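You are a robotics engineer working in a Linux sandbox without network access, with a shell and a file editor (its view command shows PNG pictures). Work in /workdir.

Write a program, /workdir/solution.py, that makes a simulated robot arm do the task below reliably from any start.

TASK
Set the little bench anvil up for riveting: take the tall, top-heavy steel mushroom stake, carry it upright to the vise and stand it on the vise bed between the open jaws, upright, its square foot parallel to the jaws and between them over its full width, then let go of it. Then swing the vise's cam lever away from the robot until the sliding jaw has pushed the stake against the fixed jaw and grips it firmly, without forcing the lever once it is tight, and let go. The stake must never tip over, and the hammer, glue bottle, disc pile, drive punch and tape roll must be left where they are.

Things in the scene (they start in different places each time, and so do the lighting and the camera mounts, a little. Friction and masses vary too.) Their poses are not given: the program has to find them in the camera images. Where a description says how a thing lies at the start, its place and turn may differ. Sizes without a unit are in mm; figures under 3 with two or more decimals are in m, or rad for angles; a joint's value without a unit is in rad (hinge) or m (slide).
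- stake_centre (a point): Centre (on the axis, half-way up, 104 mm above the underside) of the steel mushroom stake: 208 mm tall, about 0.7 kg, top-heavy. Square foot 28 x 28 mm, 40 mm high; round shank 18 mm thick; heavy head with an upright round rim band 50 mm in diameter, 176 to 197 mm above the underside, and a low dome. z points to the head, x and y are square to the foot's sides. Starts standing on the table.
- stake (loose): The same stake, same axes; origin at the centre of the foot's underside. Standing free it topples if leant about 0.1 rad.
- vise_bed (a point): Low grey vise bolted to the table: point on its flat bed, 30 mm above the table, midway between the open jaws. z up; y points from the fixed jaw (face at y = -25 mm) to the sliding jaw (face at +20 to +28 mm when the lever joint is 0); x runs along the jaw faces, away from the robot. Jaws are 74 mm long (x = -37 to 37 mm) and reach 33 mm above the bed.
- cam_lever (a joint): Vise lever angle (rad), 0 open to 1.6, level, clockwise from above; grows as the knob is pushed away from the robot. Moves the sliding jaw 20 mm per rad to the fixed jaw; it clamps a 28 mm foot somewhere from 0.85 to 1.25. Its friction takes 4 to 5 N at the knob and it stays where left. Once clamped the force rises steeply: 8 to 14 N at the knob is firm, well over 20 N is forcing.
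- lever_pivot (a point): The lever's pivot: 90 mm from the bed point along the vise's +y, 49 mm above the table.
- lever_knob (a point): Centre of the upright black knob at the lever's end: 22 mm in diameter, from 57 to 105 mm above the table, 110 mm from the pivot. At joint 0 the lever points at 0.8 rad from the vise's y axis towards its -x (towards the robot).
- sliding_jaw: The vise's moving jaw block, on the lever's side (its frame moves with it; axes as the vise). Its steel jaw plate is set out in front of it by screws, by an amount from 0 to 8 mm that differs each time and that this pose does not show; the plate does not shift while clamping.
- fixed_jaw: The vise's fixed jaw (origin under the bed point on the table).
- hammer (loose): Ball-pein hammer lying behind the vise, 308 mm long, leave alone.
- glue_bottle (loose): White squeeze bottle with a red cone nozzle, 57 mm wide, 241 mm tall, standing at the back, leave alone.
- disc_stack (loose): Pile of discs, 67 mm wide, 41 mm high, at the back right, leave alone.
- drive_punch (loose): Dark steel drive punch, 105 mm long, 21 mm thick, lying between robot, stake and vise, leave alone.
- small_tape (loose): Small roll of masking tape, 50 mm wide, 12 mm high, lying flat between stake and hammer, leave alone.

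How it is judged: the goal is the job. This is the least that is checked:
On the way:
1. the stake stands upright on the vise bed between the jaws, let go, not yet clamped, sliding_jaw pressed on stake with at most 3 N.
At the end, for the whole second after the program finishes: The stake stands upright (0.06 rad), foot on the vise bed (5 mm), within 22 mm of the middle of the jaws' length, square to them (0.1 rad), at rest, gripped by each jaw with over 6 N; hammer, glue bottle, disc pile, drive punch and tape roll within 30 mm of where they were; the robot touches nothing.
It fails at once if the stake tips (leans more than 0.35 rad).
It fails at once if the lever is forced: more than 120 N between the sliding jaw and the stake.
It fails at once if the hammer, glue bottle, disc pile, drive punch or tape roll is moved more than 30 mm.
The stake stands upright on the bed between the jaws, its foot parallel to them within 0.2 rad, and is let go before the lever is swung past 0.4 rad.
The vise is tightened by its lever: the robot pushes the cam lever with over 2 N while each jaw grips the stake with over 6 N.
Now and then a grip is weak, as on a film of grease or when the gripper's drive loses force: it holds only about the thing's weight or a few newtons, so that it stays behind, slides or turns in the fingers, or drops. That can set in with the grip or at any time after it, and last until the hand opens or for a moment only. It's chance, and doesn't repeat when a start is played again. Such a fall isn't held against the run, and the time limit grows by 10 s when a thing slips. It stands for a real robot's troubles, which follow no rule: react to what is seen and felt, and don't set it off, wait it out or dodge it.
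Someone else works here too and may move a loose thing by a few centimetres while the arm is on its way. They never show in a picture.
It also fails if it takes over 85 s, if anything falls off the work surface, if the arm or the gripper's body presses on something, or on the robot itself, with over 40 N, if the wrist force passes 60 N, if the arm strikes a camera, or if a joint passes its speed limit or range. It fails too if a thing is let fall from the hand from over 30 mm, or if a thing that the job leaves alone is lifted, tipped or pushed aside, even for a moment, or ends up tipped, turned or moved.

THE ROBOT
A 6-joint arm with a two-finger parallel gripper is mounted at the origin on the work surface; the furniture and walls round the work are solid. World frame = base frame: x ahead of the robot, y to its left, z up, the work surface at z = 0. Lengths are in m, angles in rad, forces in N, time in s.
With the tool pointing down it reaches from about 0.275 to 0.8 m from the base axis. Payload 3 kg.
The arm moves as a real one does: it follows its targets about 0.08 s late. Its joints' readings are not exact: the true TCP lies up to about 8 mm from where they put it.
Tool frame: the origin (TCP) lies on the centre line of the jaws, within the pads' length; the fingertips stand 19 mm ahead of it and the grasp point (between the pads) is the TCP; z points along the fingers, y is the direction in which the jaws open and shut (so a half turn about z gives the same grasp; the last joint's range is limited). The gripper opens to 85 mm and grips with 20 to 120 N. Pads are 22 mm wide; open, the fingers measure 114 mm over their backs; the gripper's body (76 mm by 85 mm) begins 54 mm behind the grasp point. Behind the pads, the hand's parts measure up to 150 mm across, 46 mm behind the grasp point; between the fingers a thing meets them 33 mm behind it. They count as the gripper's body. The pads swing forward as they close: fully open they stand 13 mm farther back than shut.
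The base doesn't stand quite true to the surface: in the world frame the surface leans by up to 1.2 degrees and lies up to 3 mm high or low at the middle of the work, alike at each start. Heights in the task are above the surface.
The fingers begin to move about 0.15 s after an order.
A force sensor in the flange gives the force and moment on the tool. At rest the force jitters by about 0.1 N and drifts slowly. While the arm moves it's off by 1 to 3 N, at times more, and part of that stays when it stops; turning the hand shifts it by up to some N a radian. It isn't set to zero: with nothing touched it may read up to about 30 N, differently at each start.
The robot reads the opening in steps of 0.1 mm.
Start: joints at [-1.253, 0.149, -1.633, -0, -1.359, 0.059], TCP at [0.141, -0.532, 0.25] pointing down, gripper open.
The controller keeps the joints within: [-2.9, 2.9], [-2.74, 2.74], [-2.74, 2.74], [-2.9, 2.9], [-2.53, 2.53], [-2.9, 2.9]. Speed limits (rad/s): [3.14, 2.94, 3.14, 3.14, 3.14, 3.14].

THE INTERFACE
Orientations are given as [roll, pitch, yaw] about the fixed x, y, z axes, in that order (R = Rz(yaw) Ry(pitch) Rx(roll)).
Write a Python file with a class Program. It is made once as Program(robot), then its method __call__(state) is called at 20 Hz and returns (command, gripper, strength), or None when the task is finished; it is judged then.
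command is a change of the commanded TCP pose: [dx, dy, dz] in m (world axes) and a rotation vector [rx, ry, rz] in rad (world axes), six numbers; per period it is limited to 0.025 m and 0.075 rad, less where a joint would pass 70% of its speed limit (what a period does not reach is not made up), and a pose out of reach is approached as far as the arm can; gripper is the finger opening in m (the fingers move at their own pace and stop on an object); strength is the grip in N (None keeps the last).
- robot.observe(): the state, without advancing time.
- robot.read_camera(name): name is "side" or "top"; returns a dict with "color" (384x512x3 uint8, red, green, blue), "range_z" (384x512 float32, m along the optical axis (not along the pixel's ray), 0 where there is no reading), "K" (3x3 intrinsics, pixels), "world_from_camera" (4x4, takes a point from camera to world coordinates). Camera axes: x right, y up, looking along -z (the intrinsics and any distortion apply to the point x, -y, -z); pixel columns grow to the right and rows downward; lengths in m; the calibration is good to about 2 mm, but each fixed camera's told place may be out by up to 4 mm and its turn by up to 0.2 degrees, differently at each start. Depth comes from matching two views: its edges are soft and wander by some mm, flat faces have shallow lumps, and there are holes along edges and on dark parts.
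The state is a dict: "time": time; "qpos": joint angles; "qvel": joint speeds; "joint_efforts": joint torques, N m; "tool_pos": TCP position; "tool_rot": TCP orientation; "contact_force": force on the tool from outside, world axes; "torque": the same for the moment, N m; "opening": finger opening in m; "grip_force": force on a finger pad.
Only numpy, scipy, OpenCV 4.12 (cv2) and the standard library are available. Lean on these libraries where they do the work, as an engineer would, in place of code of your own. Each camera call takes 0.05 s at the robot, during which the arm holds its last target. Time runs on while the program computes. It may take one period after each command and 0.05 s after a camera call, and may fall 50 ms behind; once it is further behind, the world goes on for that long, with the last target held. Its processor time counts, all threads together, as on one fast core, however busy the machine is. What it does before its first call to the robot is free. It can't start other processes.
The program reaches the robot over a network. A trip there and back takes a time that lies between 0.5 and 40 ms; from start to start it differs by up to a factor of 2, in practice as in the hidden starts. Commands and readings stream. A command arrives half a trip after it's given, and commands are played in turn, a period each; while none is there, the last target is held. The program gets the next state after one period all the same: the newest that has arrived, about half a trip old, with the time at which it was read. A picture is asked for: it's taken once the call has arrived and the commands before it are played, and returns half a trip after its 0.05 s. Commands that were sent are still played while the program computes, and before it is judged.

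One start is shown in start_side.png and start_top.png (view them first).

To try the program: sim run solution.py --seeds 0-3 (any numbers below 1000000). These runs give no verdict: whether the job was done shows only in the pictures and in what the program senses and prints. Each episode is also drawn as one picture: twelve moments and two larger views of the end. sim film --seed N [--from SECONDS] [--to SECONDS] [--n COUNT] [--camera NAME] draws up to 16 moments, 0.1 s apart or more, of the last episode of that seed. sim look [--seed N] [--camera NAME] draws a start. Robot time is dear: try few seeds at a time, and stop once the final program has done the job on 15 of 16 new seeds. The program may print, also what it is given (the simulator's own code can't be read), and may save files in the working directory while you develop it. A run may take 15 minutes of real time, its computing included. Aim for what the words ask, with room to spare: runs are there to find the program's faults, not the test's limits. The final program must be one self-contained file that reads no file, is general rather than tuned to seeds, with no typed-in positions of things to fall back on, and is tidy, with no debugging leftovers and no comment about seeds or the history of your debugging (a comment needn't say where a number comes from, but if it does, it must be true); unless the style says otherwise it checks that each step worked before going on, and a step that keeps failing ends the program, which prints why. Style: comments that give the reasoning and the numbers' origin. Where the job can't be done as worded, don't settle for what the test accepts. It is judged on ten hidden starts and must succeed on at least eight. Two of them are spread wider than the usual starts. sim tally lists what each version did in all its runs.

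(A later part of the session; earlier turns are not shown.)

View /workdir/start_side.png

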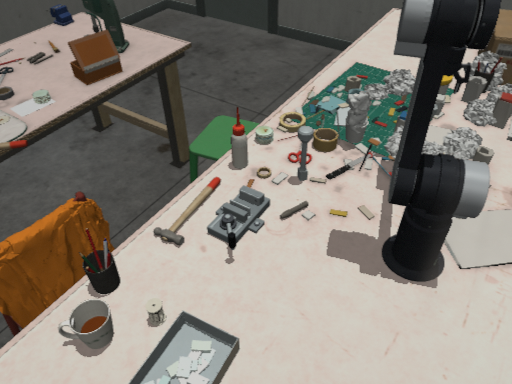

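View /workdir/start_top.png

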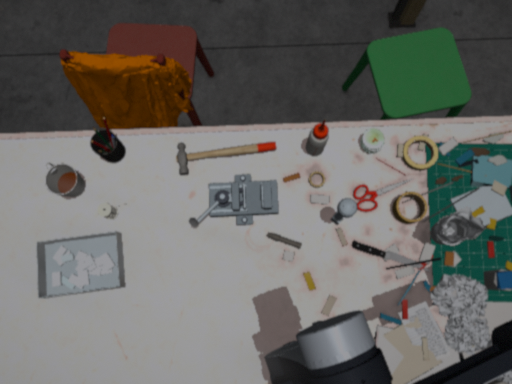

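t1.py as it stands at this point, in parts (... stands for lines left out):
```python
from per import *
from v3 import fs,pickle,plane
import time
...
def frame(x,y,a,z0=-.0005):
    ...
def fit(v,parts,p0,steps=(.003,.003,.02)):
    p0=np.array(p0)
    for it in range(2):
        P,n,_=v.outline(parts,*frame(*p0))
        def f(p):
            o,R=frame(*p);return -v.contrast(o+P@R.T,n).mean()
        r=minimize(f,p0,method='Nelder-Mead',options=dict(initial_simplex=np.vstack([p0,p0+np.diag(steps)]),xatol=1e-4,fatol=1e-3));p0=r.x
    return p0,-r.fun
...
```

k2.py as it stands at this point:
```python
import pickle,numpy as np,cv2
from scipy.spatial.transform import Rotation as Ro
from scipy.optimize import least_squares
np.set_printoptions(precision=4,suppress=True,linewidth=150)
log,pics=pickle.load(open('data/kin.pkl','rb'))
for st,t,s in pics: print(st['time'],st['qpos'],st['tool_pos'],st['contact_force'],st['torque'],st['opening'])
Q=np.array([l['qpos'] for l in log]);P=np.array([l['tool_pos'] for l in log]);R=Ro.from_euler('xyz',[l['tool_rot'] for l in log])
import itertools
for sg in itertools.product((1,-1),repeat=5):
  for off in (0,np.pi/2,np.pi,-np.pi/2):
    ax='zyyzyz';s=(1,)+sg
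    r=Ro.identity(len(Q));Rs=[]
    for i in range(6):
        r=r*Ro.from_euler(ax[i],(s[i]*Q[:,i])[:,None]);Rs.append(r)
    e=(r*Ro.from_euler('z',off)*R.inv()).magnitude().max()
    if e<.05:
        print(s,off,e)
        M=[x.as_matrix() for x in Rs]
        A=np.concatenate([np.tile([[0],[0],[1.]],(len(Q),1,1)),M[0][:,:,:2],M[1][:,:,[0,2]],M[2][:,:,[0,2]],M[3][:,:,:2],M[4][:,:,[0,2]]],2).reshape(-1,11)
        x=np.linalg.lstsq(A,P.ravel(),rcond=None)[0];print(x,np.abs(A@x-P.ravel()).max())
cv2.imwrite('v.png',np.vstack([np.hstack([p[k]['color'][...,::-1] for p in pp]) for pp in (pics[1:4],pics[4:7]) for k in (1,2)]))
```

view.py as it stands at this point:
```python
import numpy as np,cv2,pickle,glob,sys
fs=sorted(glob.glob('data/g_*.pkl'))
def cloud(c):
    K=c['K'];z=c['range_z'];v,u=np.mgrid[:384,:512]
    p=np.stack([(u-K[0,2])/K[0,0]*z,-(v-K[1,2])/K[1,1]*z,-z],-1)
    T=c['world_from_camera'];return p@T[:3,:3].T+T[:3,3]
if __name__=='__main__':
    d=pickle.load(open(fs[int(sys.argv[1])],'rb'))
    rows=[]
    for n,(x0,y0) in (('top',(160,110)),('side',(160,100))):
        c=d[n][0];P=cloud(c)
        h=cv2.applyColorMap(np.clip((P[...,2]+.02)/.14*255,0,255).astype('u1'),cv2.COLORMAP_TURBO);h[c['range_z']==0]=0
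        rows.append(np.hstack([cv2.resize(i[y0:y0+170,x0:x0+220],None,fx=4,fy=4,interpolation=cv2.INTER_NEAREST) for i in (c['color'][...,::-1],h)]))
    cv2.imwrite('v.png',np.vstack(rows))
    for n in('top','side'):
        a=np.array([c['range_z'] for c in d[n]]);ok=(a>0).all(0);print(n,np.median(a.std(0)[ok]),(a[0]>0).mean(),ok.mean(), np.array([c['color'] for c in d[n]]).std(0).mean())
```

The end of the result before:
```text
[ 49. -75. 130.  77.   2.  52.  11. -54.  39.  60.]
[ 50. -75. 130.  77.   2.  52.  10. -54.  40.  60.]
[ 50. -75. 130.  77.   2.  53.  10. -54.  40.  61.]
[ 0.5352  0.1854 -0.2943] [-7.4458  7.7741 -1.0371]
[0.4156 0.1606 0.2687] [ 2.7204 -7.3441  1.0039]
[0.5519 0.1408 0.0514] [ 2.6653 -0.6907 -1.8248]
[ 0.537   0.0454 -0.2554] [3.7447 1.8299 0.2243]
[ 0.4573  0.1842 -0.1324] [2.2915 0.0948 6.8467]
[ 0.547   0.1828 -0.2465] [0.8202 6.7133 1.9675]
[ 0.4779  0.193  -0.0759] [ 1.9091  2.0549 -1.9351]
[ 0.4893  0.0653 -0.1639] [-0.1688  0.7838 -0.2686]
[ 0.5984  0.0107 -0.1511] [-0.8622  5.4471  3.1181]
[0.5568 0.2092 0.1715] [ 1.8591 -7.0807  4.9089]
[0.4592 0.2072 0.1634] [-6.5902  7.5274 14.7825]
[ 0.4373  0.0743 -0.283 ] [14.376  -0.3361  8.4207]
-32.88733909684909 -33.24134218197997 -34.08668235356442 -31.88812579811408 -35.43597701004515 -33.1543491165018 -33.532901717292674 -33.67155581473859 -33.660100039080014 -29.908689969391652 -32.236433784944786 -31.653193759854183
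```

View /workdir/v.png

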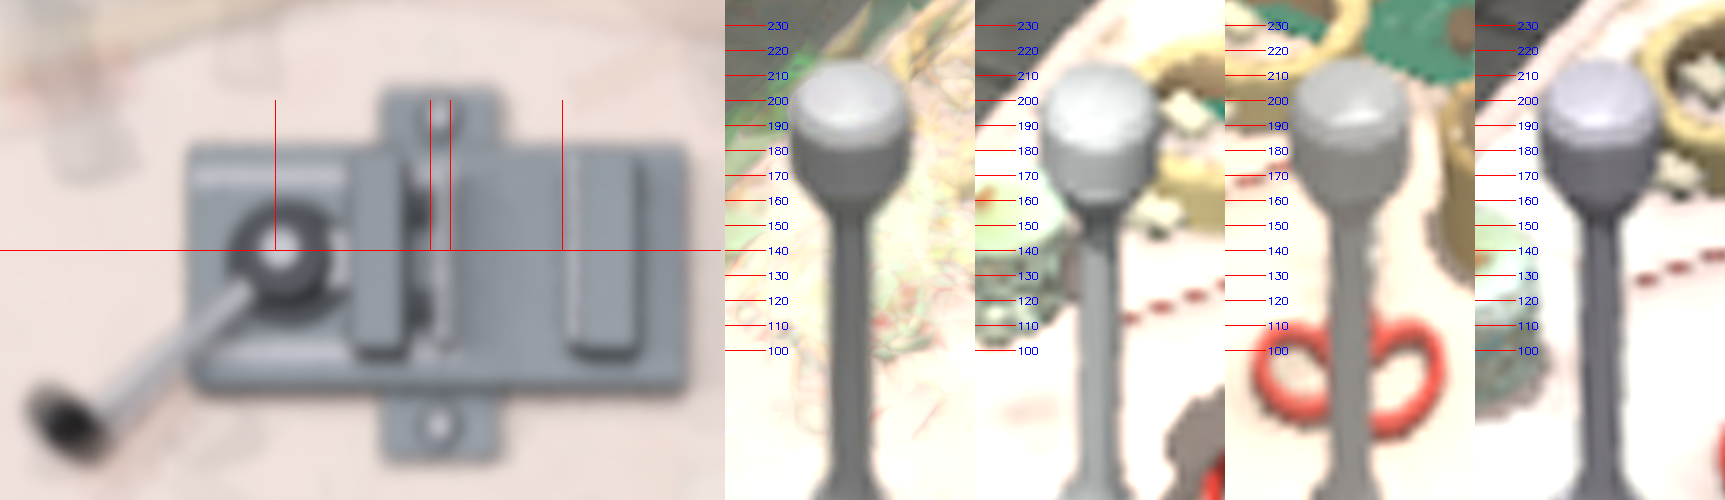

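```bash
cd /workdir; cat > solution.py <<'E'
"""Stand the mushroom stake in the vise and clamp it with the cam lever.

The stake is heavy and top-heavy, so it is taken with a level hand on the shank
just under the head: that is about at its centre of mass, and the top camera
keeps the head in view.  The cameras find things (roughly by depth, finely by
their outlines in colour); the force sensor centres the fingers, finds the bed
and tells when the lever is tight.

Poses are 4x4 matrices in the world frame.  Units are m, rad, N and s.
"""
from collections import deque

import cv2
import numpy as np
from scipy import ndimage, optimize
from scipy.spatial import cKDTree
from scipy.spatial.transform import Rotation

PERIOD = 0.05
QUARTER = np.pi / 2


class Failure(Exception):
    """A step went wrong in a way that ends the job."""


# ------------------------------------------------------------------ geometry

def pose(position=(0, 0, 0), rotvec=(0, 0, 0)):
    T = np.eye(4)
    T[:3, :3] = Rotation.from_rotvec(rotvec).as_matrix()
    T[:3, 3] = position
    return T


def shift(x=0.0, y=0.0, z=0.0):
    return pose((x, y, z))


def spin(angle):
    return pose(rotvec=(0, 0, angle))


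def place(T, points):
    return points @ T[:3, :3].T + T[:3, 3]


def difference(a, b):
    """Translation and rotation vector (world axes) that take pose a to pose b."""
    turn = Rotation.from_matrix(b[:3, :3] @ a[:3, :3].T).as_rotvec()
    return np.r_[b[:3, 3] - a[:3, 3], turn]


def displaced(T, change):
    moved = pose(T[:3, 3] + change[:3], change[3:])
    moved[:3, :3] = moved[:3, :3] @ T[:3, :3]
    return moved


def yaw_of(T):
    return np.arctan2(T[1, 0], T[0, 0])


def wrap(angle, period=2 * np.pi):
    return (angle + period / 2) % period - period / 2


def grid(*axes):
    return np.stack(np.meshgrid(*axes, indexing="ij"), -1).reshape(-1, len(axes))


# ------------------------------------------------------- shapes (given in mm)

def box(half_x, y0, y1, z0, z1):
    return grid((-half_x, half_x), (y0, y1), (z0, z1)) / 1000


def turned(*profile):
    """Rings of points round the z axis, one for each (radius, height)."""
    a = np.linspace(0, 2 * np.pi, 24, endpoint=False)
    return np.vstack([np.c_[r * np.cos(a), r * np.sin(a), np.full(a.size, z)]
                      for r, z in profile]) / 1000


# A shape is a list of convex parts.  Sizes are the task's; the head's flare and
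# dome, the vise's base, lugs and jaw blocks and the bottle's shoulder were
# measured in the camera pictures.
STAKE = [box(14, -14, 14, 0, 40),
         turned((9, 40), (9, 160)),
         turned((9, 156), (25, 176), (25, 197), (20, 202), (12, 206), (0, 208))]
VISE = [box(50, -72.5, 132.5, 0, 30), box(77, 4.5, 55, 0, 10),      # origin on the table
        box(37, -52, -25, 30, 63), box(37, 42, 63, 30, 63)]
KNOB = [turned((11, 57), (11, 105))]
BOTTLE = [turned(*[(29, z) for z in range(0, 181, 15)], (18, 200), (8, 220), (4, 241))]
BED = 0.030
SHANK = 0.018
LEVER = 0.110


def knob_pose(vise, angle):
    """On the table under the knob: y along the lever, x the way that tightens."""
    return vise @ shift(y=0.090) @ spin(0.8 - angle) @ shift(y=LEVER)


# ---------------------------------------------------------------- perception

class View:
    """One camera's picture, averaged over a few shots."""

    def __init__(self, shots, correction):
        self.K = shots[0]["K"]
        self.axes = shots[0]["world_from_camera"][:3, :3]
        self.eye = shots[0]["world_from_camera"][:3, 3] + correction
        color = np.mean([s["color"] for s in shots], 0, dtype=np.float32)
        self.color = cv2.GaussianBlur(color, (0, 0), 0.6)
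        ranges = np.array([s["range_z"] for s in shots])
        self.depth = ranges.sum(0) / np.maximum((ranges > 0).sum(0), 1)
        self.depth[self.depth == 0] = np.nan

    def cloud(self):
        v, u = np.indices(self.depth.shape)
        rays = np.dstack([(u - self.K[0, 2]) / self.K[0, 0],
                          (self.K[1, 2] - v) / self.K[1, 1], -np.ones(u.shape)])
        return self.eye + (rays * self.depth[..., None]) @ self.axes.T

    def project(self, points):
        q = (points - self.eye) @ self.axes
        return np.stack([self.K[0, 2] - self.K[0, 0] * q[..., 0] / q[..., 2],
                         self.K[1, 2] + self.K[1, 1] * q[..., 1] / q[..., 2]], -1)

    def red(self):
        return self.color[..., 0] > 1.8 * self.color[..., 1:].max(-1)

    def covered_by(self, shape, T, margin):
        mask = np.zeros(self.depth.shape, np.uint8)
        for part in shape:
            hull = cv2.convexHull(self.project(place(T, part)).round().astype(np.int32))
            cv2.fillConvexPoly(mask, hull, 1)
        return ndimage.binary_dilation(mask, iterations=margin)

    def outline(self, shape, T, parts=None):
        """Visible points of the shape's silhouette (its own frame), and their image normals."""
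        pixels = [self.project(place(T, part)).astype(np.float32) for part in shape]
        hulls = [cv2.convexHull(p, returnPoints=False).ravel() for p in pixels]
        points, normals = [], []
        for k in parts or range(len(shape)):
            ring = np.r_[hulls[k], hulls[k][0]]
            sides = np.diff(pixels[k][ring], axis=0)
            run = np.r_[0, np.cumsum(np.linalg.norm(sides, axis=1))]
            at = np.arange(0.25, run[-1], 0.7)
            p = np.column_stack([np.interp(at, run, c) for c in shape[k][ring].T])
            side = sides[np.searchsorted(run, at) - 1]
            uv = self.project(place(T, p))
            keep = np.ones(len(p), bool)
            for j in set(range(len(shape))) - {k}:
                other = pixels[j][hulls[j]]
                keep &= [cv2.pointPolygonTest(other, tuple(x), True) < -0.5 for x in uv]
            # Whatever reads well nearer than the outline (the arm, the bottle) hides it.
            seen = ndimage.map_coordinates(self.depth, uv.T[::-1], order=0, mode="nearest")
            keep &= ~(seen < (self.eye - place(T, p)) @ self.axes[:, 2] - 0.06)
            points.append(p[keep])
            normals.append((side[:, ::-1] * (1, -1) / np.linalg.norm(side, axis=1)[:, None])[keep])
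        return np.vstack(points), np.vstack(normals)

    def edge_strength(self, points, normals):
        """Colour step across the outline at each point; points may hold many trial poses.

        The square root makes a faint edge all round count for more than a strong
        one in part, such as that of a shadow.
        """
        if not len(normals):
            return np.zeros(points.shape[:-1])
        uv = self.project(points).reshape(-1, len(normals), 2)
        outer, inner = (cv2.remap(self.color, (uv + d * normals).astype(np.float32), None,
                                  cv2.INTER_LINEAR) for d in (0.7, -0.7))
        return np.sqrt(np.linalg.norm(outer - inner, axis=-1) + 2).reshape(points.shape[:-1])


def match(views, shape, T, offsets, parts=None):
    """Best of the given translations of a shape (its own axes): mean edge strength, pose."""
    strengths = []
    for view in views:
        points, normals = view.outline(shape, T, parts)
        strengths.append(view.edge_strength(place(T, points + offsets[:, None]), normals))
    strengths = np.hstack(strengths)
    score = strengths.sum(1) / max(strengths.shape[1], 1)
    return score.max(), T @ pose(offsets[score.argmax()])


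def polish(views, shape, T, free):
    """Fit a shape's outline over the free ones of x, y, z, rx, ry, rz (0..5, its own axes)."""
    outlines = [view.outline(shape, T) for view in views]
    scale = np.array([0.002] * 3 + [0.015] * 3)[free]      # each under a pixel at the outline

    def trial(x):
        change = np.zeros(6)
        change[free] = x * scale
        return T @ pose(change[:3], change[3:])

    def cost(x):
        U = trial(x)
        strengths = np.hstack([view.edge_strength(place(U, points), normals)
                               for view, (points, normals) in zip(views, outlines)])
        return -strengths.sum() / max(strengths.size, 1)

    simplex = np.vstack([np.zeros(len(free)), np.eye(len(free))])
    best = optimize.minimize(cost, simplex[0], method="Nelder-Mead",
                             options=dict(initial_simplex=simplex, xatol=0.05, fatol=0.002))
    return -best.fun, trial(best.x)


def flat_offsets(reach, step):
    steps = np.arange(-reach, reach + step / 2, step)
    return grid(steps, steps, [0.0])


def foot_turn(views, stake):
    """Turn (within an eighth either way) that fits the square foot's outline best.

    The foot is only ten pixels wide, so each camera may slide it by half a pixel.
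    """
    turns = np.linspace(-QUARTER / 2, QUARTER / 2, 32, endpoint=False)
    slack = flat_offsets(0.0015, 0.00075)
    score = [sum(match([view], STAKE, stake @ spin(a), slack, [0])[0] for view in views)
             for a in turns]
    fine = ndimage.zoom(ndimage.gaussian_filter1d(score, 1.0, mode="wrap"), 5,
                        mode="grid-wrap", grid_mode=True)
    return turns[0] + (turns[1] - turns[0]) * ((fine.argmax() + 0.5) / 5 - 0.5)


def before_robot(points):
    """Which points lie over the part of the bench where the arm can work."""
    radius = np.hypot(points[..., 0], points[..., 1])
    return (radius > 0.2) & (radius < 0.9) & (points[..., 0] > 0)


def fit_table(cloud):
    """Table plane z = a x + b y + c as one camera sees it."""
    p = cloud[before_robot(cloud) & (abs(cloud[..., 1]) < 0.35) & (abs(cloud[..., 2]) < 0.03)]
    terms = np.c_[p[:, :2], np.ones(len(p))]
    on_table = np.ones(len(p), bool)
    for _ in range(5):
        plane = np.linalg.lstsq(terms[on_table], p[on_table, 2], rcond=None)[0]
        on_table = abs(p[:, 2] - terms @ plane) < 0.007     # the depth's lumps stay within this
    return plane


class Scene:
    """What the cameras tell: table, vise, lever, stake, bottle and other obstacles."""

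    def __init__(self, robot):
        self.robot = robot
        self.correction = {"top": np.zeros(3), "side": np.zeros(3)}
        self.bottle = None
        self.look(3)
        self.top_plane = fit_table(self.top.cloud())
        self.plane = (self.top_plane + fit_table(self.side.cloud())) / 2
        self.find_vise()
        self.lever = self.find_lever(-0.1, 0.4)
        self.find_bottle()
        self.stake = self.find_stake()
        if self.stake is None:
            raise Failure("no upright stake in sight")
        self.map_clutter()

    def look(self, shots=1):
        self.top, self.side = self.views = [
            View([self.robot.read_camera(name) for _ in range(shots)], self.correction[name])
            for name in ("top", "side")]

    def on_table(self, x, y, yaw=0.0):
        """Pose on the table with z square to it."""
        a, b, c = self.plane
        return pose((x, y, a * x + b * y + c), (b, -a, 0)) @ spin(yaw)

    def relief(self):
        """The top camera's points, with z as the height above the table."""
        cloud = self.top.cloud() - self.correction["top"]
        cloud[..., 2] -= cloud[..., :2] @ self.top_plane[:2] + self.top_plane[2]
        return cloud + self.correction["top"]

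    def find_vise(self):
        """Match a height template, then the outline; then make both cameras agree on it."""
        cell, half = 0.004, 36
        cloud = self.relief()
        p = cloud[before_robot(cloud) & (cloud[..., 2] > -0.03)]
        corner = p[:, :2].min(0) - half * cell
        index = tuple(((p[:, :2] - corner) / cell).round().astype(int).T)
        total, count = np.zeros((2, index[0].max() + half, index[1].max() + half), np.float32)
        np.add.at(total, index, np.clip(p[:, 2], 0, 0.08))
        np.add.at(count, index, 1)
        heights = (ndimage.gaussian_filter(total, 1)
                   / np.maximum(ndimage.gaussian_filter(count, 1), 1e-3))
        found = []
        for yaw in np.arange(-1.0, 1.01, 0.05):             # its x runs away from the robot
            template = np.zeros((2 * half + 1,) * 2, np.float32)
            for part in sorted(VISE, key=lambda part: part[:, 2].max()):
                hull = cv2.convexHull((16 * (place(spin(yaw), part)[:, 1::-1] / cell + half))
                                      .astype(np.int32))
                cv2.fillConvexPoly(template, hull, part[:, 2].max(), shift=4)
            fit = cv2.matchTemplate(heights, ndimage.gaussian_filter(template, 1.5),
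                                    cv2.TM_CCOEFF_NORMED)
            _, score, _, (column, row) = cv2.minMaxLoc(fit)
            found.append((score, *(corner + (np.array([row, column]) + half) * cell), yaw))
        score, *rough = max(found)
        if score < 0.5:
            raise Failure("the vise is not in sight")

        def refine(view, start, reach, turns):
            tries = [match([view], VISE, start @ spin(a), flat_offsets(reach, 0.0015))
                     for a in turns]
            return polish([view], VISE, max(tries, key=lambda t: t[0])[1], [0, 1, 5])[1]

        by_top = refine(self.top, self.on_table(*rough), 0.009, np.arange(-0.08, 0.081, 0.02))
        by_side = refine(self.side, by_top, 0.021, [0.0])
        # The side camera's errors are stretched by its slanting view, so it gets less weight.
        self.vise = displaced(by_top, 0.3 * difference(by_top, by_side))
        for name, view, seen in (("top", self.top, by_top), ("side", self.side, by_side)):
            self.correction[name] = self.vise[:3, 3] - seen[:3, 3]
            view.eye = view.eye + self.correction[name]

    def find_lever(self, low, high):
        slack = flat_offsets(0.001, 0.001)
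        return max(np.arange(low, high, 0.015),
                   key=lambda a: match(self.views, KNOB, knob_pose(self.vise, a), slack)[0])

    def tall_blobs(self, wanted):
        """Points of each patch of wanted pixels that is about as high as the stake's head."""
        cloud = self.relief()
        mask = wanted & before_robot(cloud) & (cloud[..., 2] > 0.17) & (cloud[..., 2] < 0.225)
        labels, count = ndimage.label(mask)
        sizes = np.bincount(labels.ravel())
        return [cloud[labels == k] for k in range(1, count + 1) if sizes[k] >= 25]

    def find_bottle(self):
        """By its red cap.  While that is hidden the last known place is kept."""
        caps = self.tall_blobs(self.top.red())
        if caps:
            self.bottle = self.on_table(*max(caps, key=len)[:, :2].mean(0))

    def find_stake(self):
        """Pose of the stake if it stands on the table, else None."""
        found = []
        for blob in self.tall_blobs(~self.top.red()):
            centre, radius = cv2.minEnclosingCircle(blob[:, :2].astype(np.float32))
            if 0.016 < radius < 0.036:                      # the head's is 0.025
                _, rough = match(self.views, STAKE, self.on_table(*centre),
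                                 flat_offsets(0.012, 0.0015))
                found.append(polish(self.views, STAKE, rough, [0, 1]))
        score, stake = max(found, key=lambda f: f[0], default=(0, None))
        if score < MIN_EDGE:
            return None
        stake = polish(self.views, STAKE, stake @ spin(foot_turn(self.views, stake)), [0, 1])[1]
        return stake @ spin(foot_turn(self.views, stake))

    def stake_near(self, expected):
        """Edge strength and full pose of the stake, lifted or not, near where it should be."""
        steps = np.arange(-0.012, 0.0121, 0.003)
        offsets = grid(steps, steps, np.arange(-0.024, 0.0121, 0.003))
        stake = match(self.views, STAKE, expected, offsets)[1]
        # Leaning it about the head leaves in place the part that the search locks on to.
        head = shift(z=0.18)
        leans = grid(*[np.arange(-0.09, 0.091, 0.03)] * 2, [0.0])
        stake = max((match(self.views, STAKE, stake @ head @ pose(rotvec=r) @ np.linalg.inv(head),
                           flat_offsets(0.0015, 0.0015)) for r in leans), key=lambda t: t[0])[1]
        return polish(self.views, STAKE, stake, [0, 1, 2, 3, 4])

    def map_clutter(self):
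        """Columns of points under all that stands up, except the arm, stake and bottle."""
        cloud = self.relief()
        height = np.nan_to_num(cloud[..., 2])
        skip = ndimage.binary_dilation(height > 0.3, iterations=5)
        skip |= self.top.covered_by(STAKE, self.stake, 5)
        if self.bottle is not None:
            skip |= self.top.covered_by(BOTTLE, self.bottle, 5)
        solid = ndimage.binary_opening((height > 0.02) & ~skip) & before_robot(cloud)
        tops = np.unique((cloud[solid] / 0.005).round(), axis=0) * 0.005
        points = np.vstack([tops - (0, 0, drop) for drop in np.arange(0, 0.3, 0.015)])
        points = points[points[:, 2] > 0.015]
        points[:, 2] += points[:, :2] @ self.plane[:2] + self.plane[2]
        # The black knob gives little depth, so it is put in from its model.
        self.clutter = np.vstack([points, place(knob_pose(self.vise, self.lever), KNOB[0])])

    def obstacles(self):
        bottle = [] if self.bottle is None else [place(self.bottle, BOTTLE[0])]
        return cKDTree(np.vstack([self.clutter] + bottle))


MIN_EDGE = 3.5      # edge strength is 1.4 on a plain background and about 6 on a true outline


# ---------------------------------------------------------------- kinematics

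# Link sizes fitted to the robot's own joint and TCP readings.
SHOULDER_Z, SHOULDER_Y, UPPER_ARM, FOREARM, WRIST_Y, HAND = (
    0.283, 0.0181, 0.3768, 0.5043, -0.0504, 0.2996)

# Tool axes in a frame whose z is up and whose x is the heading.
LEVEL = pose(rotvec=(0, -QUARTER, 0)) @ pose(rotvec=(np.pi, 0, 0))      # z ahead, x up
DOWN = pose(rotvec=(np.pi, 0, 0))                                       # z down, x ahead


def forward(q):
    """Poses of the forearm's end, the wrist and the tool."""
    forearm = (spin(q[0]) @ pose((0, SHOULDER_Y, SHOULDER_Z), (0, q[1], 0))
               @ pose((0, 0, UPPER_ARM), (0, -q[2], 0)) @ pose((0, 0, FOREARM), (0, 0, q[3])))
    wrist = forearm @ pose((0, WRIST_Y, 0), (0, -q[4], 0))
    return forearm, wrist, wrist @ pose((0, 0, HAND), (0, 0, q[5] + np.pi))


def inverse(tool, bend):
    """Elbow-up joints for a tool pose, with joint 5 of sign `bend`; None if there are none.

    The wrist's sideways offset turns with joint 4, so its direction is iterated.
    """
    ahead = tool[:3, 2]
    wrist = tool[:3, 3] - HAND * ahead
    axis5 = np.array([-wrist[1], wrist[0], 0]) / np.hypot(*wrist[:2])
    for _ in range(40):
        x, y, z = wrist - WRIST_Y * axis5 - (0, 0, SHOULDER_Z)
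        out = np.sqrt(max(x * x + y * y - SHOULDER_Y ** 2, 1e-6))
        cos3 = (out * out + z * z - UPPER_ARM ** 2 - FOREARM ** 2) / (2 * UPPER_ARM * FOREARM)
        if abs(cos3) > 1:
            return None
        q1 = np.arctan2(y, x) - np.arctan2(SHOULDER_Y, out)
        q3 = -np.arccos(cos3)
        q2 = np.arctan2(out, z) + np.arctan2(FOREARM * np.sin(q3), UPPER_ARM + FOREARM * cos3)
        forearm = Rotation.from_euler("ZY", [q1, q2 - q3]).as_matrix()
        previous, axis5 = axis5, bend * np.cross(ahead, forearm[:, 2])
        axis5 /= np.linalg.norm(axis5)
        if np.linalg.norm(axis5 - previous) < 1e-4:
            q4, q5, q6 = Rotation.from_matrix(forearm.T @ tool[:3, :3]).as_euler("ZYZ")
            if bend > 0:
                return np.array([q1, q2, q3, wrap(q4 + np.pi), q5, q6])
            return np.array([q1, q2, q3, q4, -q5, wrap(q6 + np.pi)])
    return None


# ------------------------------------------------------------------ planning

GRIP_Z = 0.137      # pads' upper edges 8 mm (the arm's error) under the head's flare
STANDOFF = 0.08     # from here the fingers go forward round the shank
RETREAT = 0.06      # takes the fingertips out from under the head, with 25 mm to spare
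TRAVEL_Z = 0.33     # TCP height at which the hand clears the bottle and the clamped stake
HOVER_Z = 0.12      # foot's height over the table in the carry; the jaws reach 0.063
OVER_BOTTLE_Z = 0.29
MIN_CLEARANCE = 0.018       # more than the arm's and the cameras' errors together

# Balls (x, y, z, radius) that enclose the open hand, the wrist with the forearm,
# and the stake, each in its own frame.
HAND_BALLS = np.array([(0, y, z, r) for side in (-1, 1) for y, z, r in
                       ((side * 0.045, -0.005, 0.018), (side * 0.05, -0.046, 0.027))]
                      + [(0, 0, z, 0.045) for z in np.arange(-0.08, -0.31, -0.03)])
ARM_BALLS = np.array([(0, y, 0, 0.04) for y in (-0.08, -0.04, 0, 0.02)]
                     + [(0, 0, z, 0.05) for z in (-0.06, -0.11, -0.16, -0.21)])
STAKE_BALLS = np.array([(0, 0, z, 0.025) for z in np.arange(0.02, 0.2, 0.027)])


def balls_at(T, balls):
    return np.c_[place(T, balls[:, :3]), balls[:, 3]]


def grip_pose(stake, turn):
    """Level hand on the shank, heading `turn` from the stake's x axis."""
    return stake @ spin(turn) @ shift(z=GRIP_Z) @ LEVEL


def raised(tool, height):
    """A level hand's pose moved up by `height`, square to the table."""
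    return tool @ shift(x=height)


def at_travel_height(tool):
    return shift(z=TRAVEL_Z - tool[2, 3]) @ tool


def carry_path(start, end):
    """Path between two level poses on which the wrist swings round the base, not through it."""
    def wrist_polar(tool):
        x, y, z = tool[:3, 3] - HAND * tool[:3, 2]
        return np.array([np.hypot(x, y), np.arctan2(y, x), z])

    a, b, turn = wrist_polar(start), wrist_polar(end), difference(start, end)[3:]

    def path(s):
        radius, bearing, z = a + s * (b - a)
        tool = pose(rotvec=s * turn) @ start
        tool[:3, 3] = (radius * np.cos(bearing), radius * np.sin(bearing), z) + HAND * tool[:3, 2]
        return tool
    return path


class Planner:
    """Chooses the level hand's headings at the stake and at the vise, and the carry's height."""

    def __init__(self, scene):
        self.scene = scene
        self.obstacles = scene.obstacles()

    def arm_balls(self, tool):
        """Balls round the arm in this pose, or None if it is cramped or near a singularity."""
        q = inverse(tool, +1)
        if q is None or not (-2.62 < q[2] < -0.5 and abs(q[3]) < 2.4 and 0.35 < q[4] < 2.2):
            return None
        forearm, wrist, _ = forward(q)
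        if min(np.hypot(*forearm[:2, 3]), np.hypot(*wrist[:2, 3])) < 0.24:
            return None                                     # too near the arm's own shoulder
        return np.vstack([balls_at(tool, HAND_BALLS), balls_at(forearm, ARM_BALLS)])

    def clearance(self, tools, loaded=False):
        least = np.inf
        for tool in tools:
            balls = self.arm_balls(tool)
            if balls is None:
                return -np.inf
            if loaded:
                stake = tool @ np.linalg.inv(grip_pose(np.eye(4), 0))
                balls = np.vstack([balls, balls_at(stake, STAKE_BALLS)])
            gaps = self.obstacles.query(balls[:, :3], distance_upper_bound=0.12)[0]
            least = min(least, (gaps - balls[:, 3]).min())
        return least

    def grip_cost(self, stake, turn, back):
        """Cost of a heading: closeness to things, and hiding the foot from the side camera."""
        grip = grip_pose(stake, turn)
        outside = grip @ shift(z=-back)
        clearance = self.clearance([outside, grip, raised(outside, 0.06), raised(grip, 0.1),
                                    at_travel_height(outside)])
        if clearance < MIN_CLEARANCE:
            return np.inf
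        balls = self.arm_balls(grip)
        foot = place(stake, np.array([0, 0, 0.03]))
        sight = (self.scene.side.eye - foot) / np.linalg.norm(self.scene.side.eye - foot)
        off_line = np.linalg.norm(np.cross(balls[:, :3] - foot, sight), axis=1) - balls[:, 3]
        return 60 * max(0.045 - clearance, 0) + 40 * np.clip(0.03 - off_line.min(), 0, 0.04)

    def carry_height(self, start, end):
        """Height of the foot at which the carry between two level poses is free, or None."""
        for height in (HOVER_Z, OVER_BOTTLE_Z):
            path = carry_path(*(self.with_foot_at(tool, height) for tool in (start, end)))
            if self.clearance(map(path, np.linspace(0, 1, 17)), loaded=True) > 0.025:
                return height
        return None

    def with_foot_at(self, tool, height):
        table = self.scene.on_table(*tool[:2, 3])[2, 3]
        return raised(tool, table + height + GRIP_Z - tool[2, 3])

    def choose(self, stake, goal):
        """Returns the heading from the stake's x axis and the goal turned by quarters to suit."""
        count = 72
        turns = np.arange(count) * 2 * np.pi / count

        def costs(T, back):
            bearing = np.arctan2(T[1, 3], T[0, 3])
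            return [self.grip_cost(T, turn, back) if abs(wrap(yaw_of(T) + turn - bearing)) < 1.6
                    else np.inf for turn in turns]

        pick, put = costs(stake, STANDOFF), costs(goal, RETREAT)
        options = []
        for i, k in np.ndindex(count, 4):
            swing = abs(wrap(yaw_of(goal) + k * QUARTER - yaw_of(stake)))
            cost = pick[i] + put[(i + k * count // 4) % count] + 0.4 * swing
            if np.isfinite(cost) and swing < 2.2:
                options.append((cost, turns[i], k))
        plans = []
        for cost, turn, k in sorted(options)[:12]:
            turned_goal = goal @ spin(k * QUARTER)
            height = self.carry_height(grip_pose(stake, turn), grip_pose(turned_goal, turn))
            if height is not None:
                plans.append((cost + 3 * height, turn, turned_goal))
            if height == HOVER_Z:
                break
        if not plans:
            raise Failure("no way to take the stake and put it in the vise without a collision")
        return min(plans, key=lambda plan: plan[0])[1:]


# -------------------------------------------------------------------- motion

OPEN = 0.085


class Arm:
    """Motions, written as generators that yield one command a period."""

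    def __init__(self):
        self.state = self.target = None
        self.opening, self.strength = OPEN, 40.0
        self.wrenches = deque(maxlen=20)

    def update(self, state):
        self.state = state
        self.wrenches.append(np.r_[state["contact_force"], state["torque"]])
        if self.target is None:
            self.target = self.tool

    @property
    def tool(self):
        return pose(self.state["tool_pos"],
                    Rotation.from_euler("xyz", self.state["tool_rot"]).as_rotvec())

    def wrench(self, samples=2):
        return np.mean(list(self.wrenches)[-samples:], 0)

    def force(self, samples=2):
        return self.wrench(samples)[:3]

    def step(self, target):
        command, self.target = difference(self.target, target), target
        yield command, self.opening, self.strength

    def wait(self, seconds):
        for _ in range(round(seconds / PERIOD)):
            yield from self.step(self.target)

    def follow(self, path, speed, stop=None, joints=None):
        """Run path(0..1) with a smooth start and end.  Returns False if stop() ended it.

        Speeds stay well under the controller's limits, as it drops what exceeds them.
        """
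        samples = np.linspace(0, 1, 13)
        poses = [path(s) for s in samples]
        steps = np.array([difference(a, b) for a, b in zip(poses, poses[1:])])
        bend = np.sign(self.state["qpos"][4])
        qs = [joints(s) if joints else inverse(T, bend) for s, T in zip(samples, poses)]
        if any(q is None for q in qs):
            raise Failure("a move leads out of the arm's reach")
        length = np.linalg.norm(steps[:, :3], axis=1).max() * len(steps)
        turn = np.linalg.norm(steps[:, 3:], axis=1).max() * len(steps)
        joint_turn = abs(np.diff(qs, axis=0)).max() * len(steps)
        # The cosine ramp peaks at pi/2 times the mean speed; the root keeps short moves gentle.
        duration = max(QUARTER * max(length / speed, turn / min(4 * speed, 1.3), joint_turn / 1.5),
                       np.sqrt(length / speed), 0.2)
        for u in np.linspace(0, np.pi, int(duration / PERIOD) + 2)[1:]:
            yield from self.step(path((1 - np.cos(u)) / 2))
            if stop and stop():
                return False
        return True

    def move(self, goal, speed, stop=None):
        start, change = self.target, difference(self.target, goal)
        return (yield from self.follow(lambda s: displaced(start, s * change), speed, stop))

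    def move_joints(self, goal):
        start = inverse(self.target, np.sign(self.state["qpos"][4]))

        def joints(s):
            return start + s * (goal - start)
        yield from self.follow(lambda s: forward(joints(s))[2], 0.45, joints=joints)
        yield from self.wait(0.3)
        error = difference(self.target, self.tool)
        if np.linalg.norm(error[:3]) > 0.004 or np.linalg.norm(error[3:]) > 0.01:
            self.target = self.tool                         # the controller dropped a part

    def travel(self, goal, bend):
        """Go through free space to a pose at travel height, bending the wrist over if need be.

        Joint 5 passes through zero, a singularity, with joint 4 at rest at zero:
        the motion then lies in the arm's plane and the controller follows it.
        """
        end = inverse(goal, bend)
        if end is None:
            raise Failure("a move leads out of the arm's reach")
        for _ in range(3):
            now = self.state["qpos"]
            if now[4] * bend < 0:
                level_end = end if bend > 0 else now
                pivot = inverse(spin(level_end[0]) @ shift(0.62, 0, TRAVEL_Z + 0.03) @ LEVEL, +1)
                yield from self.move_joints(pivot)
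            if bend < 0 or self.state["qpos"][4] > 0:
                yield from self.move_joints(end)
            if abs(self.state["qpos"] - end).max() < 0.05:
                return
        raise Failure("the wrist would not bend over")

    def grip(self, opening, strength=None):
        """Order an opening and wait until the fingers have come to rest."""
        self.opening, self.strength = opening, strength or self.strength
        yield from self.wait(0.25)
        for _ in range(30):
            before = self.state["opening"]
            yield from self.wait(0.1)
            if abs(self.state["opening"] - before) < 0.0003:
                return


# ------------------------------------------------------------------- the job

GRIP_FORCE = 90.0
TRIES = 3


class Program:
    def __init__(self, robot):
        self.robot = robot
        self.arm = Arm()
        self.steps = self.job()

    def __call__(self, state):
        self.arm.update(state)
        try:
            return next(self.steps, None)
        except Failure as failure:
            print(f"Stopped at {state['time']:.1f} s: {failure}.")
            return None

    def say(self, text):
        print(f"{self.arm.state['time']:5.1f} s  {text}")

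    def job(self):
        yield from self.arm.wait(PERIOD)
        self.scene = scene = Scene(self.robot)
        yield from self.arm.move(at_travel_height(self.arm.target), 0.25)
        # Midway between the fixed jaw and the nearest that the sliding jaw's plate can be.
        goal = scene.vise @ shift(y=(-0.025 + 0.020 - 0.020 * scene.lever) / 2, z=BED)
        yield from self.pick(goal)
        yield from self.carry()
        yield from self.set_down()
        yield from self.clamp()

    # Taking the stake

    def pick(self, goal):
        arm, scene = self.arm, self.scene
        for _ in range(2 * TRIES):
            self.turn, self.goal = Planner(scene).choose(scene.stake, goal)
            grip = grip_pose(scene.stake, self.turn)
            outside = grip @ shift(z=-STANDOFF)
            yield from arm.travel(at_travel_height(outside), +1)
            if not self.still_there():
                continue
            yield from arm.move(outside, 0.25)
            if (yield from self.reach_in(grip)) and (yield from self.close_on_shank()):
                return
            yield from arm.grip(OPEN)
            yield from arm.move(outside, 0.1)
            yield from arm.move(at_travel_height(outside), 0.25)
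            self.still_there()
        raise Failure("could not get hold of the stake")

    def still_there(self):
        """Look again; False if someone has moved the stake, or the bottle into the way."""
        scene = self.scene
        scene.look()
        scene.find_bottle()
        stake = scene.find_stake()
        if stake is None:
            raise Failure("the stake is no longer seen standing")
        if np.linalg.norm(stake[:2, 3] - scene.stake[:2, 3]) > 0.005:
            self.say("the stake has been moved")
            scene.stake = stake
            return False
        grip = grip_pose(scene.stake, self.turn)
        return Planner(scene).clearance([grip @ shift(z=-STANDOFF), grip]) > MIN_CLEARANCE - 0.005

    def reach_in(self, grip):
        for back in (0.04, 0.0):
            if not self.still_there():
                return False
            yield from self.arm.move(grip @ shift(z=-back), 0.08)
        return self.still_there()

    def close_on_shank(self):
        """Close by feel, so that the arm's error does not push the stake over.

        It starts to lean at about 0.7 N.  Whenever one finger feels that, the hand
        moves over by the gap that is left at the other one.
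        """
        arm = self.arm
        yield from arm.grip(0.052, 20.0)                    # leaves 17 mm a side for the errors
        for _ in range(TRIES):
            yield from arm.wait(0.4)
            across, zero, push = arm.target[:3, 1], arm.force(6), 0.0
            while abs(push) < 0.35 and arm.opening > SHANK + 0.002:
                arm.opening -= 0.016 * PERIOD
                yield from arm.wait(PERIOD)
                push = (arm.force() - zero) @ across
            gap = (arm.state["opening"] - SHANK) / 2
            if abs(push) < 0.35 or gap < 0.002:
                break
            yield from arm.move(arm.target @ shift(y=-np.sign(push) * gap), 0.02)
        self.empty = arm.force(6)
        while arm.opening > SHANK - 0.004:
            arm.opening -= 0.016 * PERIOD
            yield from arm.wait(PERIOD)
        yield from arm.grip(0.0, GRIP_FORCE)
        self.held = np.linalg.inv(arm.target) @ self.scene.stake
        return abs(arm.state["opening"] - SHANK) < 0.004

    # Carrying it and standing it in the vise

    def carry(self):
        arm = self.arm
        planner = Planner(self.scene)
        end = grip_pose(self.goal, self.turn)
        height = planner.carry_height(arm.target, end)
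        yield from arm.move(raised(arm.target, 0.025), 0.04)
        yield from arm.wait(0.3)
        self.say(f"weight {self.empty[2] - arm.force(4)[2]:.1f} N")
        yield from arm.move(planner.with_foot_at(arm.target, height), 0.12)
        yield from arm.follow(carry_path(arm.target, planner.with_foot_at(end, height)), 0.15)
        yield from arm.move(planner.with_foot_at(end, HOVER_Z), 0.12)

    def set_down(self):
        arm, scene = self.arm, self.scene
        hover = self.goal @ shift(z=HOVER_Z - BED)
        for _ in range(TRIES):
            yield from arm.wait(0.3)
            scene.look(2)
            score, stake = scene.stake_near(arm.target @ self.held)
            turn = foot_turn(scene.views, stake)
            self.held = np.linalg.inv(arm.target) @ stake
            error = difference(stake, hover)
            self.say(f"in hand {score:.1f} {error.round(4)} turn {turn:.3f}")
            yield from arm.move(hover @ np.linalg.inv(self.held), 0.05)
            if np.linalg.norm(error[:2]) < 0.002 and np.linalg.norm(error[3:5]) < 0.02:
                break
        seated = self.goal @ np.linalg.inv(self.held)
        yield from arm.move(raised(seated, 0.045), 0.08)
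        yield from arm.wait(0.2)
        loaded = arm.force(4)[2]

        def touched():
            return arm.force()[2] - loaded > 4

        if (yield from arm.move(raised(seated, 0.01), 0.025, touched)):
            while not touched() and (arm.target[2, 3] - seated[2, 3]) > -0.015:
                yield from arm.step(raised(arm.target, -0.006 * PERIOD))
        yield from arm.wait(0.3)
        self.say(f"touch at {arm.target[2, 3] - seated[2, 3]:.4f}, {arm.force(4)[2] - loaded:.1f} N")
        arm.strength = 20.0
        arm.opening = SHANK - 0.002
        while arm.opening < 0.03:
            arm.opening += 0.016 * PERIOD
            yield from arm.wait(PERIOD)
        yield from arm.grip(OPEN)
        yield from arm.move(arm.target @ shift(z=-RETREAT), 0.1)
        scene.look(2)
        score, stake = scene.stake_near(self.goal)
        self.say(f"standing {score:.1f} {difference(np.eye(4), np.linalg.inv(self.goal) @ stake).round(4)}")
        yield from arm.move(at_travel_height(arm.target), 0.25)

    # Clamping

    def clamp(self):
        arm, scene = self.arm, self.scene

        def pushing(angle):
            return knob_pose(scene.vise, angle) @ shift(x=-0.021, z=0.090) @ DOWN

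        angle = scene.lever - 0.22
        arm.opening, arm.strength = 0.010, 60.0
        yield from arm.travel(at_travel_height(pushing(angle)), -1)
        yield from arm.move(shift(z=0.05) @ pushing(angle), 0.3)
        yield from arm.move(pushing(angle), 0.08)
        yield from arm.wait(0.3)
        zero = arm.force(4)
        while angle < 1.5:
            angle += (0.3 if angle < 0.65 else 0.07) * PERIOD
            yield from arm.step(pushing(angle))
            push = (zero - arm.force()) @ arm.target[:3, 0]
            if push > 11:
                break
        yield from arm.wait(0.5)
        tight = arm.force(4)
        yield from arm.move(pushing(angle - 0.15), 0.04)
        yield from arm.wait(0.4)
        self.say(f"lever {angle:.2f} push {(arm.force(4) - tight) @ arm.target[:3, 0]:.1f}")
        yield from arm.move(shift(z=0.1) @ arm.target, 0.2)
        scene.look(2)
        score, stake = scene.stake_near(self.goal @ shift(y=0))
        self.say(f"clamped {score:.1f} {difference(np.eye(4), np.linalg.inv(scene.vise) @ stake).round(4)} lever {scene.find_lever(0.5, 1.6):.2f}")
E
cat > off.py <<'E'
import pickle,glob,time,sys,numpy as np
from solution import *
import solution as S
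np.set_printoptions(precision=3,suppress=True,linewidth=170)
class Rb:
    def __init__(s,d): s.d=d;s.i=0
    def read_camera(s,n): s.i+=1;return s.d[n][s.i%4]
if __name__=='__main__':
  log,_=pickle.load(open('data/kin.pkl','rb'))
  for l in log[::60]:
    T=forward(l['qpos'])[2];print(T[:3,3]-l['tool_pos'],inverse(T,-1)-l['qpos'])
  print(LEVEL,inverse(shift(.62,0,.36)@LEVEL,1))
  op=S.polish
  for f in sorted(glob.glob('data/g_*.pkl')):
    sco=[]
    def pp(*a):
        r=op(*a);sco.append(round(float(r[0]),1));return r
    S.polish=pp
    t=time.process_time();s=Scene(Rb(pickle.load(open(f,'rb'))));t1=time.process_time()
    print('vise',s.vise[:3,3],'%.3f lever %.2f'%(yaw_of(s.vise),s.lever),(s.correction['top']-s.correction['side'])[:2]*1000,'stake',s.stake[:2,3],'%.2f'%(yaw_of(s.stake)%QUARTER),s.bottle[:2,3],sco,'t %.1f'%(t1-t))
    P=Planner(s);turn,g=P.choose(s.stake,s.vise@shift(z=BED));a,b=grip_pose(s.stake,turn),grip_pose(g,turn)
    print('     head %.0f %.0f'%tuple(np.degrees(wrap(np.array([yaw_of(s.stake),yaw_of(g)])+turn))),'cost %.2f %.2f'%(P.grip_cost(s.stake,turn,STANDOFF),P.grip_cost(g,turn,RETREAT)),P.carry_height(a,b),inverse(a,1),inverse(b,1),'t %.1f'%(time.process_time()-t1))
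E
OMP_NUM_THREADS=1 python3 off.py
```

```text
[ 0.  0. -0.] [-0.  0.  0. -0. -0. -0.]
[ 0.  0. -0.] [ 0.  0.  0. -0.  0. -0.]
[ 0.  0. -0.] [-0.  0.  0.  0.  0. -0.]
[-0.  0. -0.] [ 0.  0.  0.  0. -0.  0.]
[-0.  0. -0.] [ 0.  0.  0. -0. -0.  0.]
[0. 0. 0.] [-0.  0.  0.  0. -0. -0.]
[[ 0. -0.  1.  0.]
 [ 0. -1. -0.  0.]
 [ 1.  0. -0.  0.]
 [ 0.  0.  0.  1.]] [ 0.099 -0.256 -2.416  0.176  0.596 -0.146]
Traceback (most recent call last):
  File "/workdir/off.py", line 20, in <module>
    print('vise',s.vise[:3,3],'%.3f lever %.2f'%(yaw_of(s.vise),s.lever),(s.correction['top']-s.correction['side'])[:2]*1000,'stake',s.stake[:2,3],'%.2f'%(yaw_of(s.stake)%QUARTER),s.bottle[:2,3],sco,'t %.1f'%(t1-t))
                                                                                                                                                                                    ~~~~~~~~^^^^^^
TypeError: 'NoneType' object is not subscriptable
```

```bash
cd /workdir; cat > t3.py <<'E'
from off import *
for f in sorted(glob.glob('data/g_*.pkl')):
    s=Scene(Rb(pickle.load(open(f,'rb'))));c=s.relief();m=s.top.red()&(c[...,2]>.08)&before_robot(c)
    print(m.sum(),np.percentile(c[m][:,2],[5,25,50,75,95]) if m.any() else '',np.median(s.top.color[m],0),c[m].mean(0))
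E
python3 t3.py
```

```text
146 [0.083 0.138 0.151 0.162 0.174] [112.479  31.919   9.229] [0.675 0.026 0.142]
191 [0.083 0.138 0.155 0.164 0.174] [101.185  26.061   6.152] [ 0.662 -0.016  0.144]
162 [0.084 0.147 0.16  0.166 0.175] [116.899  32.435  10.539] [ 0.684 -0.031  0.151]
182 [0.084 0.153 0.161 0.168 0.178] [135.571  37.571   8.941] [ 0.65  -0.026  0.156]
158 [0.083 0.141 0.159 0.169 0.178] [118.799  30.536   6.551] [0.68  0.007 0.148]
196 [0.083 0.14  0.154 0.163 0.18 ] [116.312  31.891   8.399] [0.559 0.096 0.145]
122 [0.083 0.146 0.161 0.167 0.177] [99.49  35.708 25.181] [0.683 0.058 0.15 ]
175 [0.083 0.139 0.157 0.166 0.177] [90.314 23.242  5.273] [ 0.681 -0.004  0.144]
179 [0.082 0.14  0.158 0.166 0.175] [126.867  34.695  12.662] [ 0.66  -0.038  0.147]
178 [0.083 0.129 0.155 0.165 0.178] [123.203  33.784   7.232] [ 0.64  -0.013  0.143]
145 [0.083 0.141 0.162 0.168 0.175] [103.74   26.396   4.799] [ 0.678 -0.038  0.149]
212 [0.083 0.142 0.156 0.165 0.177] [103.659  29.499  11.022] [0.648 0.004 0.146]
```

```bash
cd /workdir; python3 - <<'E'
s=open('solution.py').read()
s=s.replace('''    def tall_blobs(self, wanted):
        """Points of each patch of wanted pixels that is about as high as the stake's head."""''','''    def blobs(self, wanted, low, high):
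        """Points of each patch of wanted pixels that lies between two heights."""''')
s=s.replace("(cloud[..., 2] > 0.17) & (cloud[..., 2] < 0.225)","(cloud[..., 2] > low) & (cloud[..., 2] < high)")
s=s.replace("self.tall_blobs(self.top.red())","self.blobs(self.top.red(), 0.135, 0.24)").replace("self.tall_blobs(~self.top.red())","self.blobs(~self.top.red(), 0.175, 0.225)")
s=s.replace("range(0, 181, 15)], (18, 200), (8, 220), (4, 241))","range(0, 166, 15)], (20, 180), (8, 200), (6, 220),\n                 (4, 241))")
s=s.replace('''                level_end = end if bend > 0 else now
                pivot = inverse(spin(level_end[0]) @ shift(0.62, 0, TRAVEL_Z + 0.03) @ LEVEL, +1)
                yield from self.move_joints(pivot)
''','''                yield from self.move_joints(np.r_[end[0] if bend > 0 else now[0], STRAIGHT_OUT])
''')
s=s.replace("OPEN = 0.085\n","OPEN = 0.085\nSTRAIGHT_OUT = (-0.25, -2.4, 0.0, 0.58, 0.0)    # joints 2 to 6: hand level, 0.37 m up\n")
open('solution.py','w').write(s)
E
OMP_NUM_THREADS=1 python3 off.py | tail -24
```

```text
[ 0.  0. -0.] [-0.  0.  0. -0. -0. -0.]
[ 0.  0. -0.] [ 0.  0.  0. -0.  0. -0.]
[ 0.  0. -0.] [-0.  0.  0.  0.  0. -0.]
[-0.  0. -0.] [ 0.  0.  0.  0. -0.  0.]
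[-0.  0. -0.] [ 0.  0.  0. -0. -0.  0.]
[0. 0. 0.] [-0.  0.  0.  0. -0. -0.]
[[ 0. -0.  1.  0.]
 [ 0. -1. -0.  0.]
 [ 1.  0. -0.  0.]
 [ 0.  0.  0.  1.]] [ 0.099 -0.256 -2.416  0.176  0.596 -0.146]
vise [ 0.533  0.185 -0.005] -0.293 lever 0.06 [-6.397  6.875] stake [ 0.584 -0.093] 0.80 [ 0.675 -0.078] [6.6, 8.6, 6.8, 7.0] t 0.3
     head 26 53 cost 0.00 0.00 0.12 [-0.594  0.534 -2.309 -1.06   1.42   0.24 ] [-0.13   0.412 -2.401 -1.085  1.402  0.273] t 0.1
vise [ 0.417  0.156 -0.005] 0.270 lever 0.10 [ 3.117 -8.185] stake [ 0.546 -0.125] 0.89 [ 0.659 -0.112] [7.2, 9.2, 7.2, 7.5] t 0.3
     head 21 75 cost 0.00 0.00 0.12 [-0.699  0.494 -2.387 -1.083  1.445  0.21 ] [-0.442  0.416 -2.392 -1.754  1.616  0.318] t 0.1
vise [ 0.734  0.856 -0.014] -0.898 lever -0.10 [-3.278 25.537] stake [ 0.551 -0.083] 1.52 [ 0.681 -0.073] [2.0, 1.8, 5.9, 6.0] t 0.3
Traceback (most recent call last):
  File "/workdir/off.py", line 21, in <module>
    P=Planner(s);turn,g=P.choose(s.stake,s.vise@shift(z=BED));a,b=grip_pose(s.stake,turn),grip_pose(g,turn)
                        ~~~~~~~~^^^^^^^^^^^^^^^^^^^^^^^^^^^^^
  File "/workdir/solution.py", line 576, in choose
    raise Failure("no way to take the stake and put it in the vise without a collision")
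solution.Failure: no way to take the stake and put it in the vise without a collision
```

```bash
cd /workdir; python3 - <<'E'
s=open('solution.py').read()
s=s.replace('''            fit = cv2.matchTemplate(heights, ndimage.gaussian_filter(template, 1.5),
                                    cv2.TM_CCOEFF_NORMED)
            _, score, _, (column, row) = cv2.minMaxLoc(fit)
            found.append((score, *(corner + (np.array([row, column]) + half) * cell), yaw))
        score, *rough = max(found)
        if score < 0.5:
''','''            near = ndimage.binary_dilation(template, iterations=4).astype(np.float32)
            template = ndimage.gaussian_filter(template, 1.5)
            fit = cv2.matchTemplate(heights, template, cv2.TM_SQDIFF, mask=near)
            misfit, _, (column, row), _ = cv2.minMaxLoc(fit / (template ** 2).sum())
            found.append((misfit, *(corner + (np.array([row, column]) + half) * cell), yaw))
        misfit, *rough = min(found)
        if misfit > 0.4:                                    # a bare table gives 1
''')
open('solution.py','w').write(s)
E
OMP_NUM_THREADS=1 python3 off.py | tail -24
```

```text
vise [ 0.533  0.185 -0.005] -0.293 lever 0.06 [-6.397  6.875] stake [ 0.584 -0.093] 0.80 [ 0.675 -0.078] [6.6, 8.6, 6.8, 7.0] t 0.6
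     head 26 53 cost 0.00 0.00 0.12 [-0.594  0.534 -2.309 -1.06   1.42   0.24 ] [-0.13   0.412 -2.401 -1.085  1.402  0.273] t 0.1
vise [ 0.417  0.156 -0.005] 0.271 lever 0.10 [ 3.173 -8.344] stake [ 0.546 -0.125] 0.89 [ 0.659 -0.112] [7.2, 9.2, 7.2, 7.5] t 0.6
     head 21 76 cost 0.00 0.00 0.12 [-0.699  0.494 -2.387 -1.083  1.446  0.21 ] [-0.441  0.417 -2.391 -1.754  1.616  0.318] t 0.1
vise [ 0.552  0.138 -0.   ] 0.053 lever 0.12 [2.103 0.307] stake [ 0.548 -0.066] 0.90 [ 0.683 -0.08 ] [6.8, 9.4, 7.2, 7.5] t 0.5
     head 27 68 cost 0.00 0.00 0.12 [-0.601  0.474 -2.413 -1.082  1.447  0.202] [-0.336  0.548 -2.148 -1.535  1.536  0.431] t 0.1
vise [ 0.538  0.043 -0.001] -0.254 lever 0.12 [4.083 1.458] stake [ 0.609 -0.159] 0.68 [ 0.644 -0.056] [6.4, 8.1, 7.1, 7.4] t 0.5
     head 19 55 cost 0.56 0.21 0.29 [-0.638  0.566 -2.232 -0.995  1.377  0.267] [-0.536  0.489 -2.257 -1.514  1.533  0.38 ] t 0.3
vise [ 0.459  0.181 -0.009] -0.130 lever 0.00 [ 4.193 -4.442] stake [ 0.414 -0.087] 1.50 [ 0.689 -0.085] [6.9, 9.9, 8.3, 8.3] t 0.6
     head 41 -52 cost 0.00 2.16 0.29 [-1.069  0.488 -2.43  -1.782  1.611  0.2  ] [ 0.935  0.661 -1.818  1.782  1.756 -0.652] t 0.2
vise [ 0.546  0.183 -0.002] -0.244 lever 0.05 [0.626 7.865] stake [ 0.548 -0.139] 1.15 [0.537 0.012] [6.6, 8.9, 7.0, 7.3] t 0.6
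     head 26 -54 cost 0.00 1.60 0.29 [-0.771  0.531 -2.311 -1.236  1.472  0.263] [ 0.817  0.742 -1.644  1.695  1.714 -0.75 ] t 0.2
vise [ 0.477  0.192 -0.   ] -0.075 lever 0.10 [0.739 4.632] stake [ 0.538 -0.121] 1.09 [ 0.682 -0.009] [5.6, 8.6, 7.3, 7.4] t 0.6
     head 37 61 cost 0.58 0.00 0.12 [-0.822  0.566 -2.223 -1.482  1.533  0.33 ] [-0.211  0.363 -2.464 -1.288  1.467  0.284] t 0.1
vise [0.488 0.064 0.002] -0.162 lever 0.12 [-1.213  3.143] stake [ 0.565 -0.059] 0.46 [ 0.681 -0.124] [6.4, 9.5, 7.6, 7.8] t 0.6
     head 26 81 cost 0.00 0.00 0.12 [-0.548  0.483 -2.389 -1.026  1.428  0.208] [-0.553  0.595 -2.05  -1.927  1.737  0.451] t 0.1
vise [ 0.598  0.009 -0.001] -0.148 lever 0.00 [-0.188  4.324] stake [ 0.44  -0.115] 0.72 [ 0.654 -0.122] [7.0, 7.6, 6.9, 7.3] t 0.5
     head 31 -18 cost 0.00 0.53 0.29 [-1.028  0.46  -2.469 -1.571  1.568  0.194] [ 0.386  0.387 -2.304  0.757  1.245 -0.317] t 0.2
vise [ 0.558  0.204 -0.004] 0.173 lever 0.02 [ 2.096 -7.557] stake [ 0.59  -0.273] 1.35 [ 0.638 -0.132] [7.1, 9.3, 7.4, 7.5] t 0.5
     head -12 10 cost 0.35 0.97 0.29 [-0.525  0.506 -2.309 -0.324  1.27   0.084] [ 0.625  0.353 -2.391  0.484  1.217 -0.202] t 0.3
vise [ 0.458  0.207 -0.007] 0.166 lever -0.01 [-5.563  6.   ] stake [ 0.596 -0.169] 0.86 [ 0.675 -0.101] [6.4, 8.9, 7.4, 7.6] t 0.5
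     head 20 70 cost 0.00 0.00 0.12 [-0.688  0.57  -2.236 -1.054  1.399  0.271] [-0.233  0.416 -2.404 -1.457  1.517  0.308] t 0.1
vise [ 0.441  0.072 -0.002] -0.279 lever 0.15 [14.724 -0.717] stake [ 0.56  -0.167] 1.22 [ 0.642 -0.107] [6.1, 6.8, 5.8, 5.9] t 0.5
     head 25 -61 cost 0.00 1.60 0.29 [-0.794  0.561 -2.253 -1.243  1.461  0.29 ] [ 0.787  0.562 -1.977  1.793  1.745 -0.588] t 0.2
```

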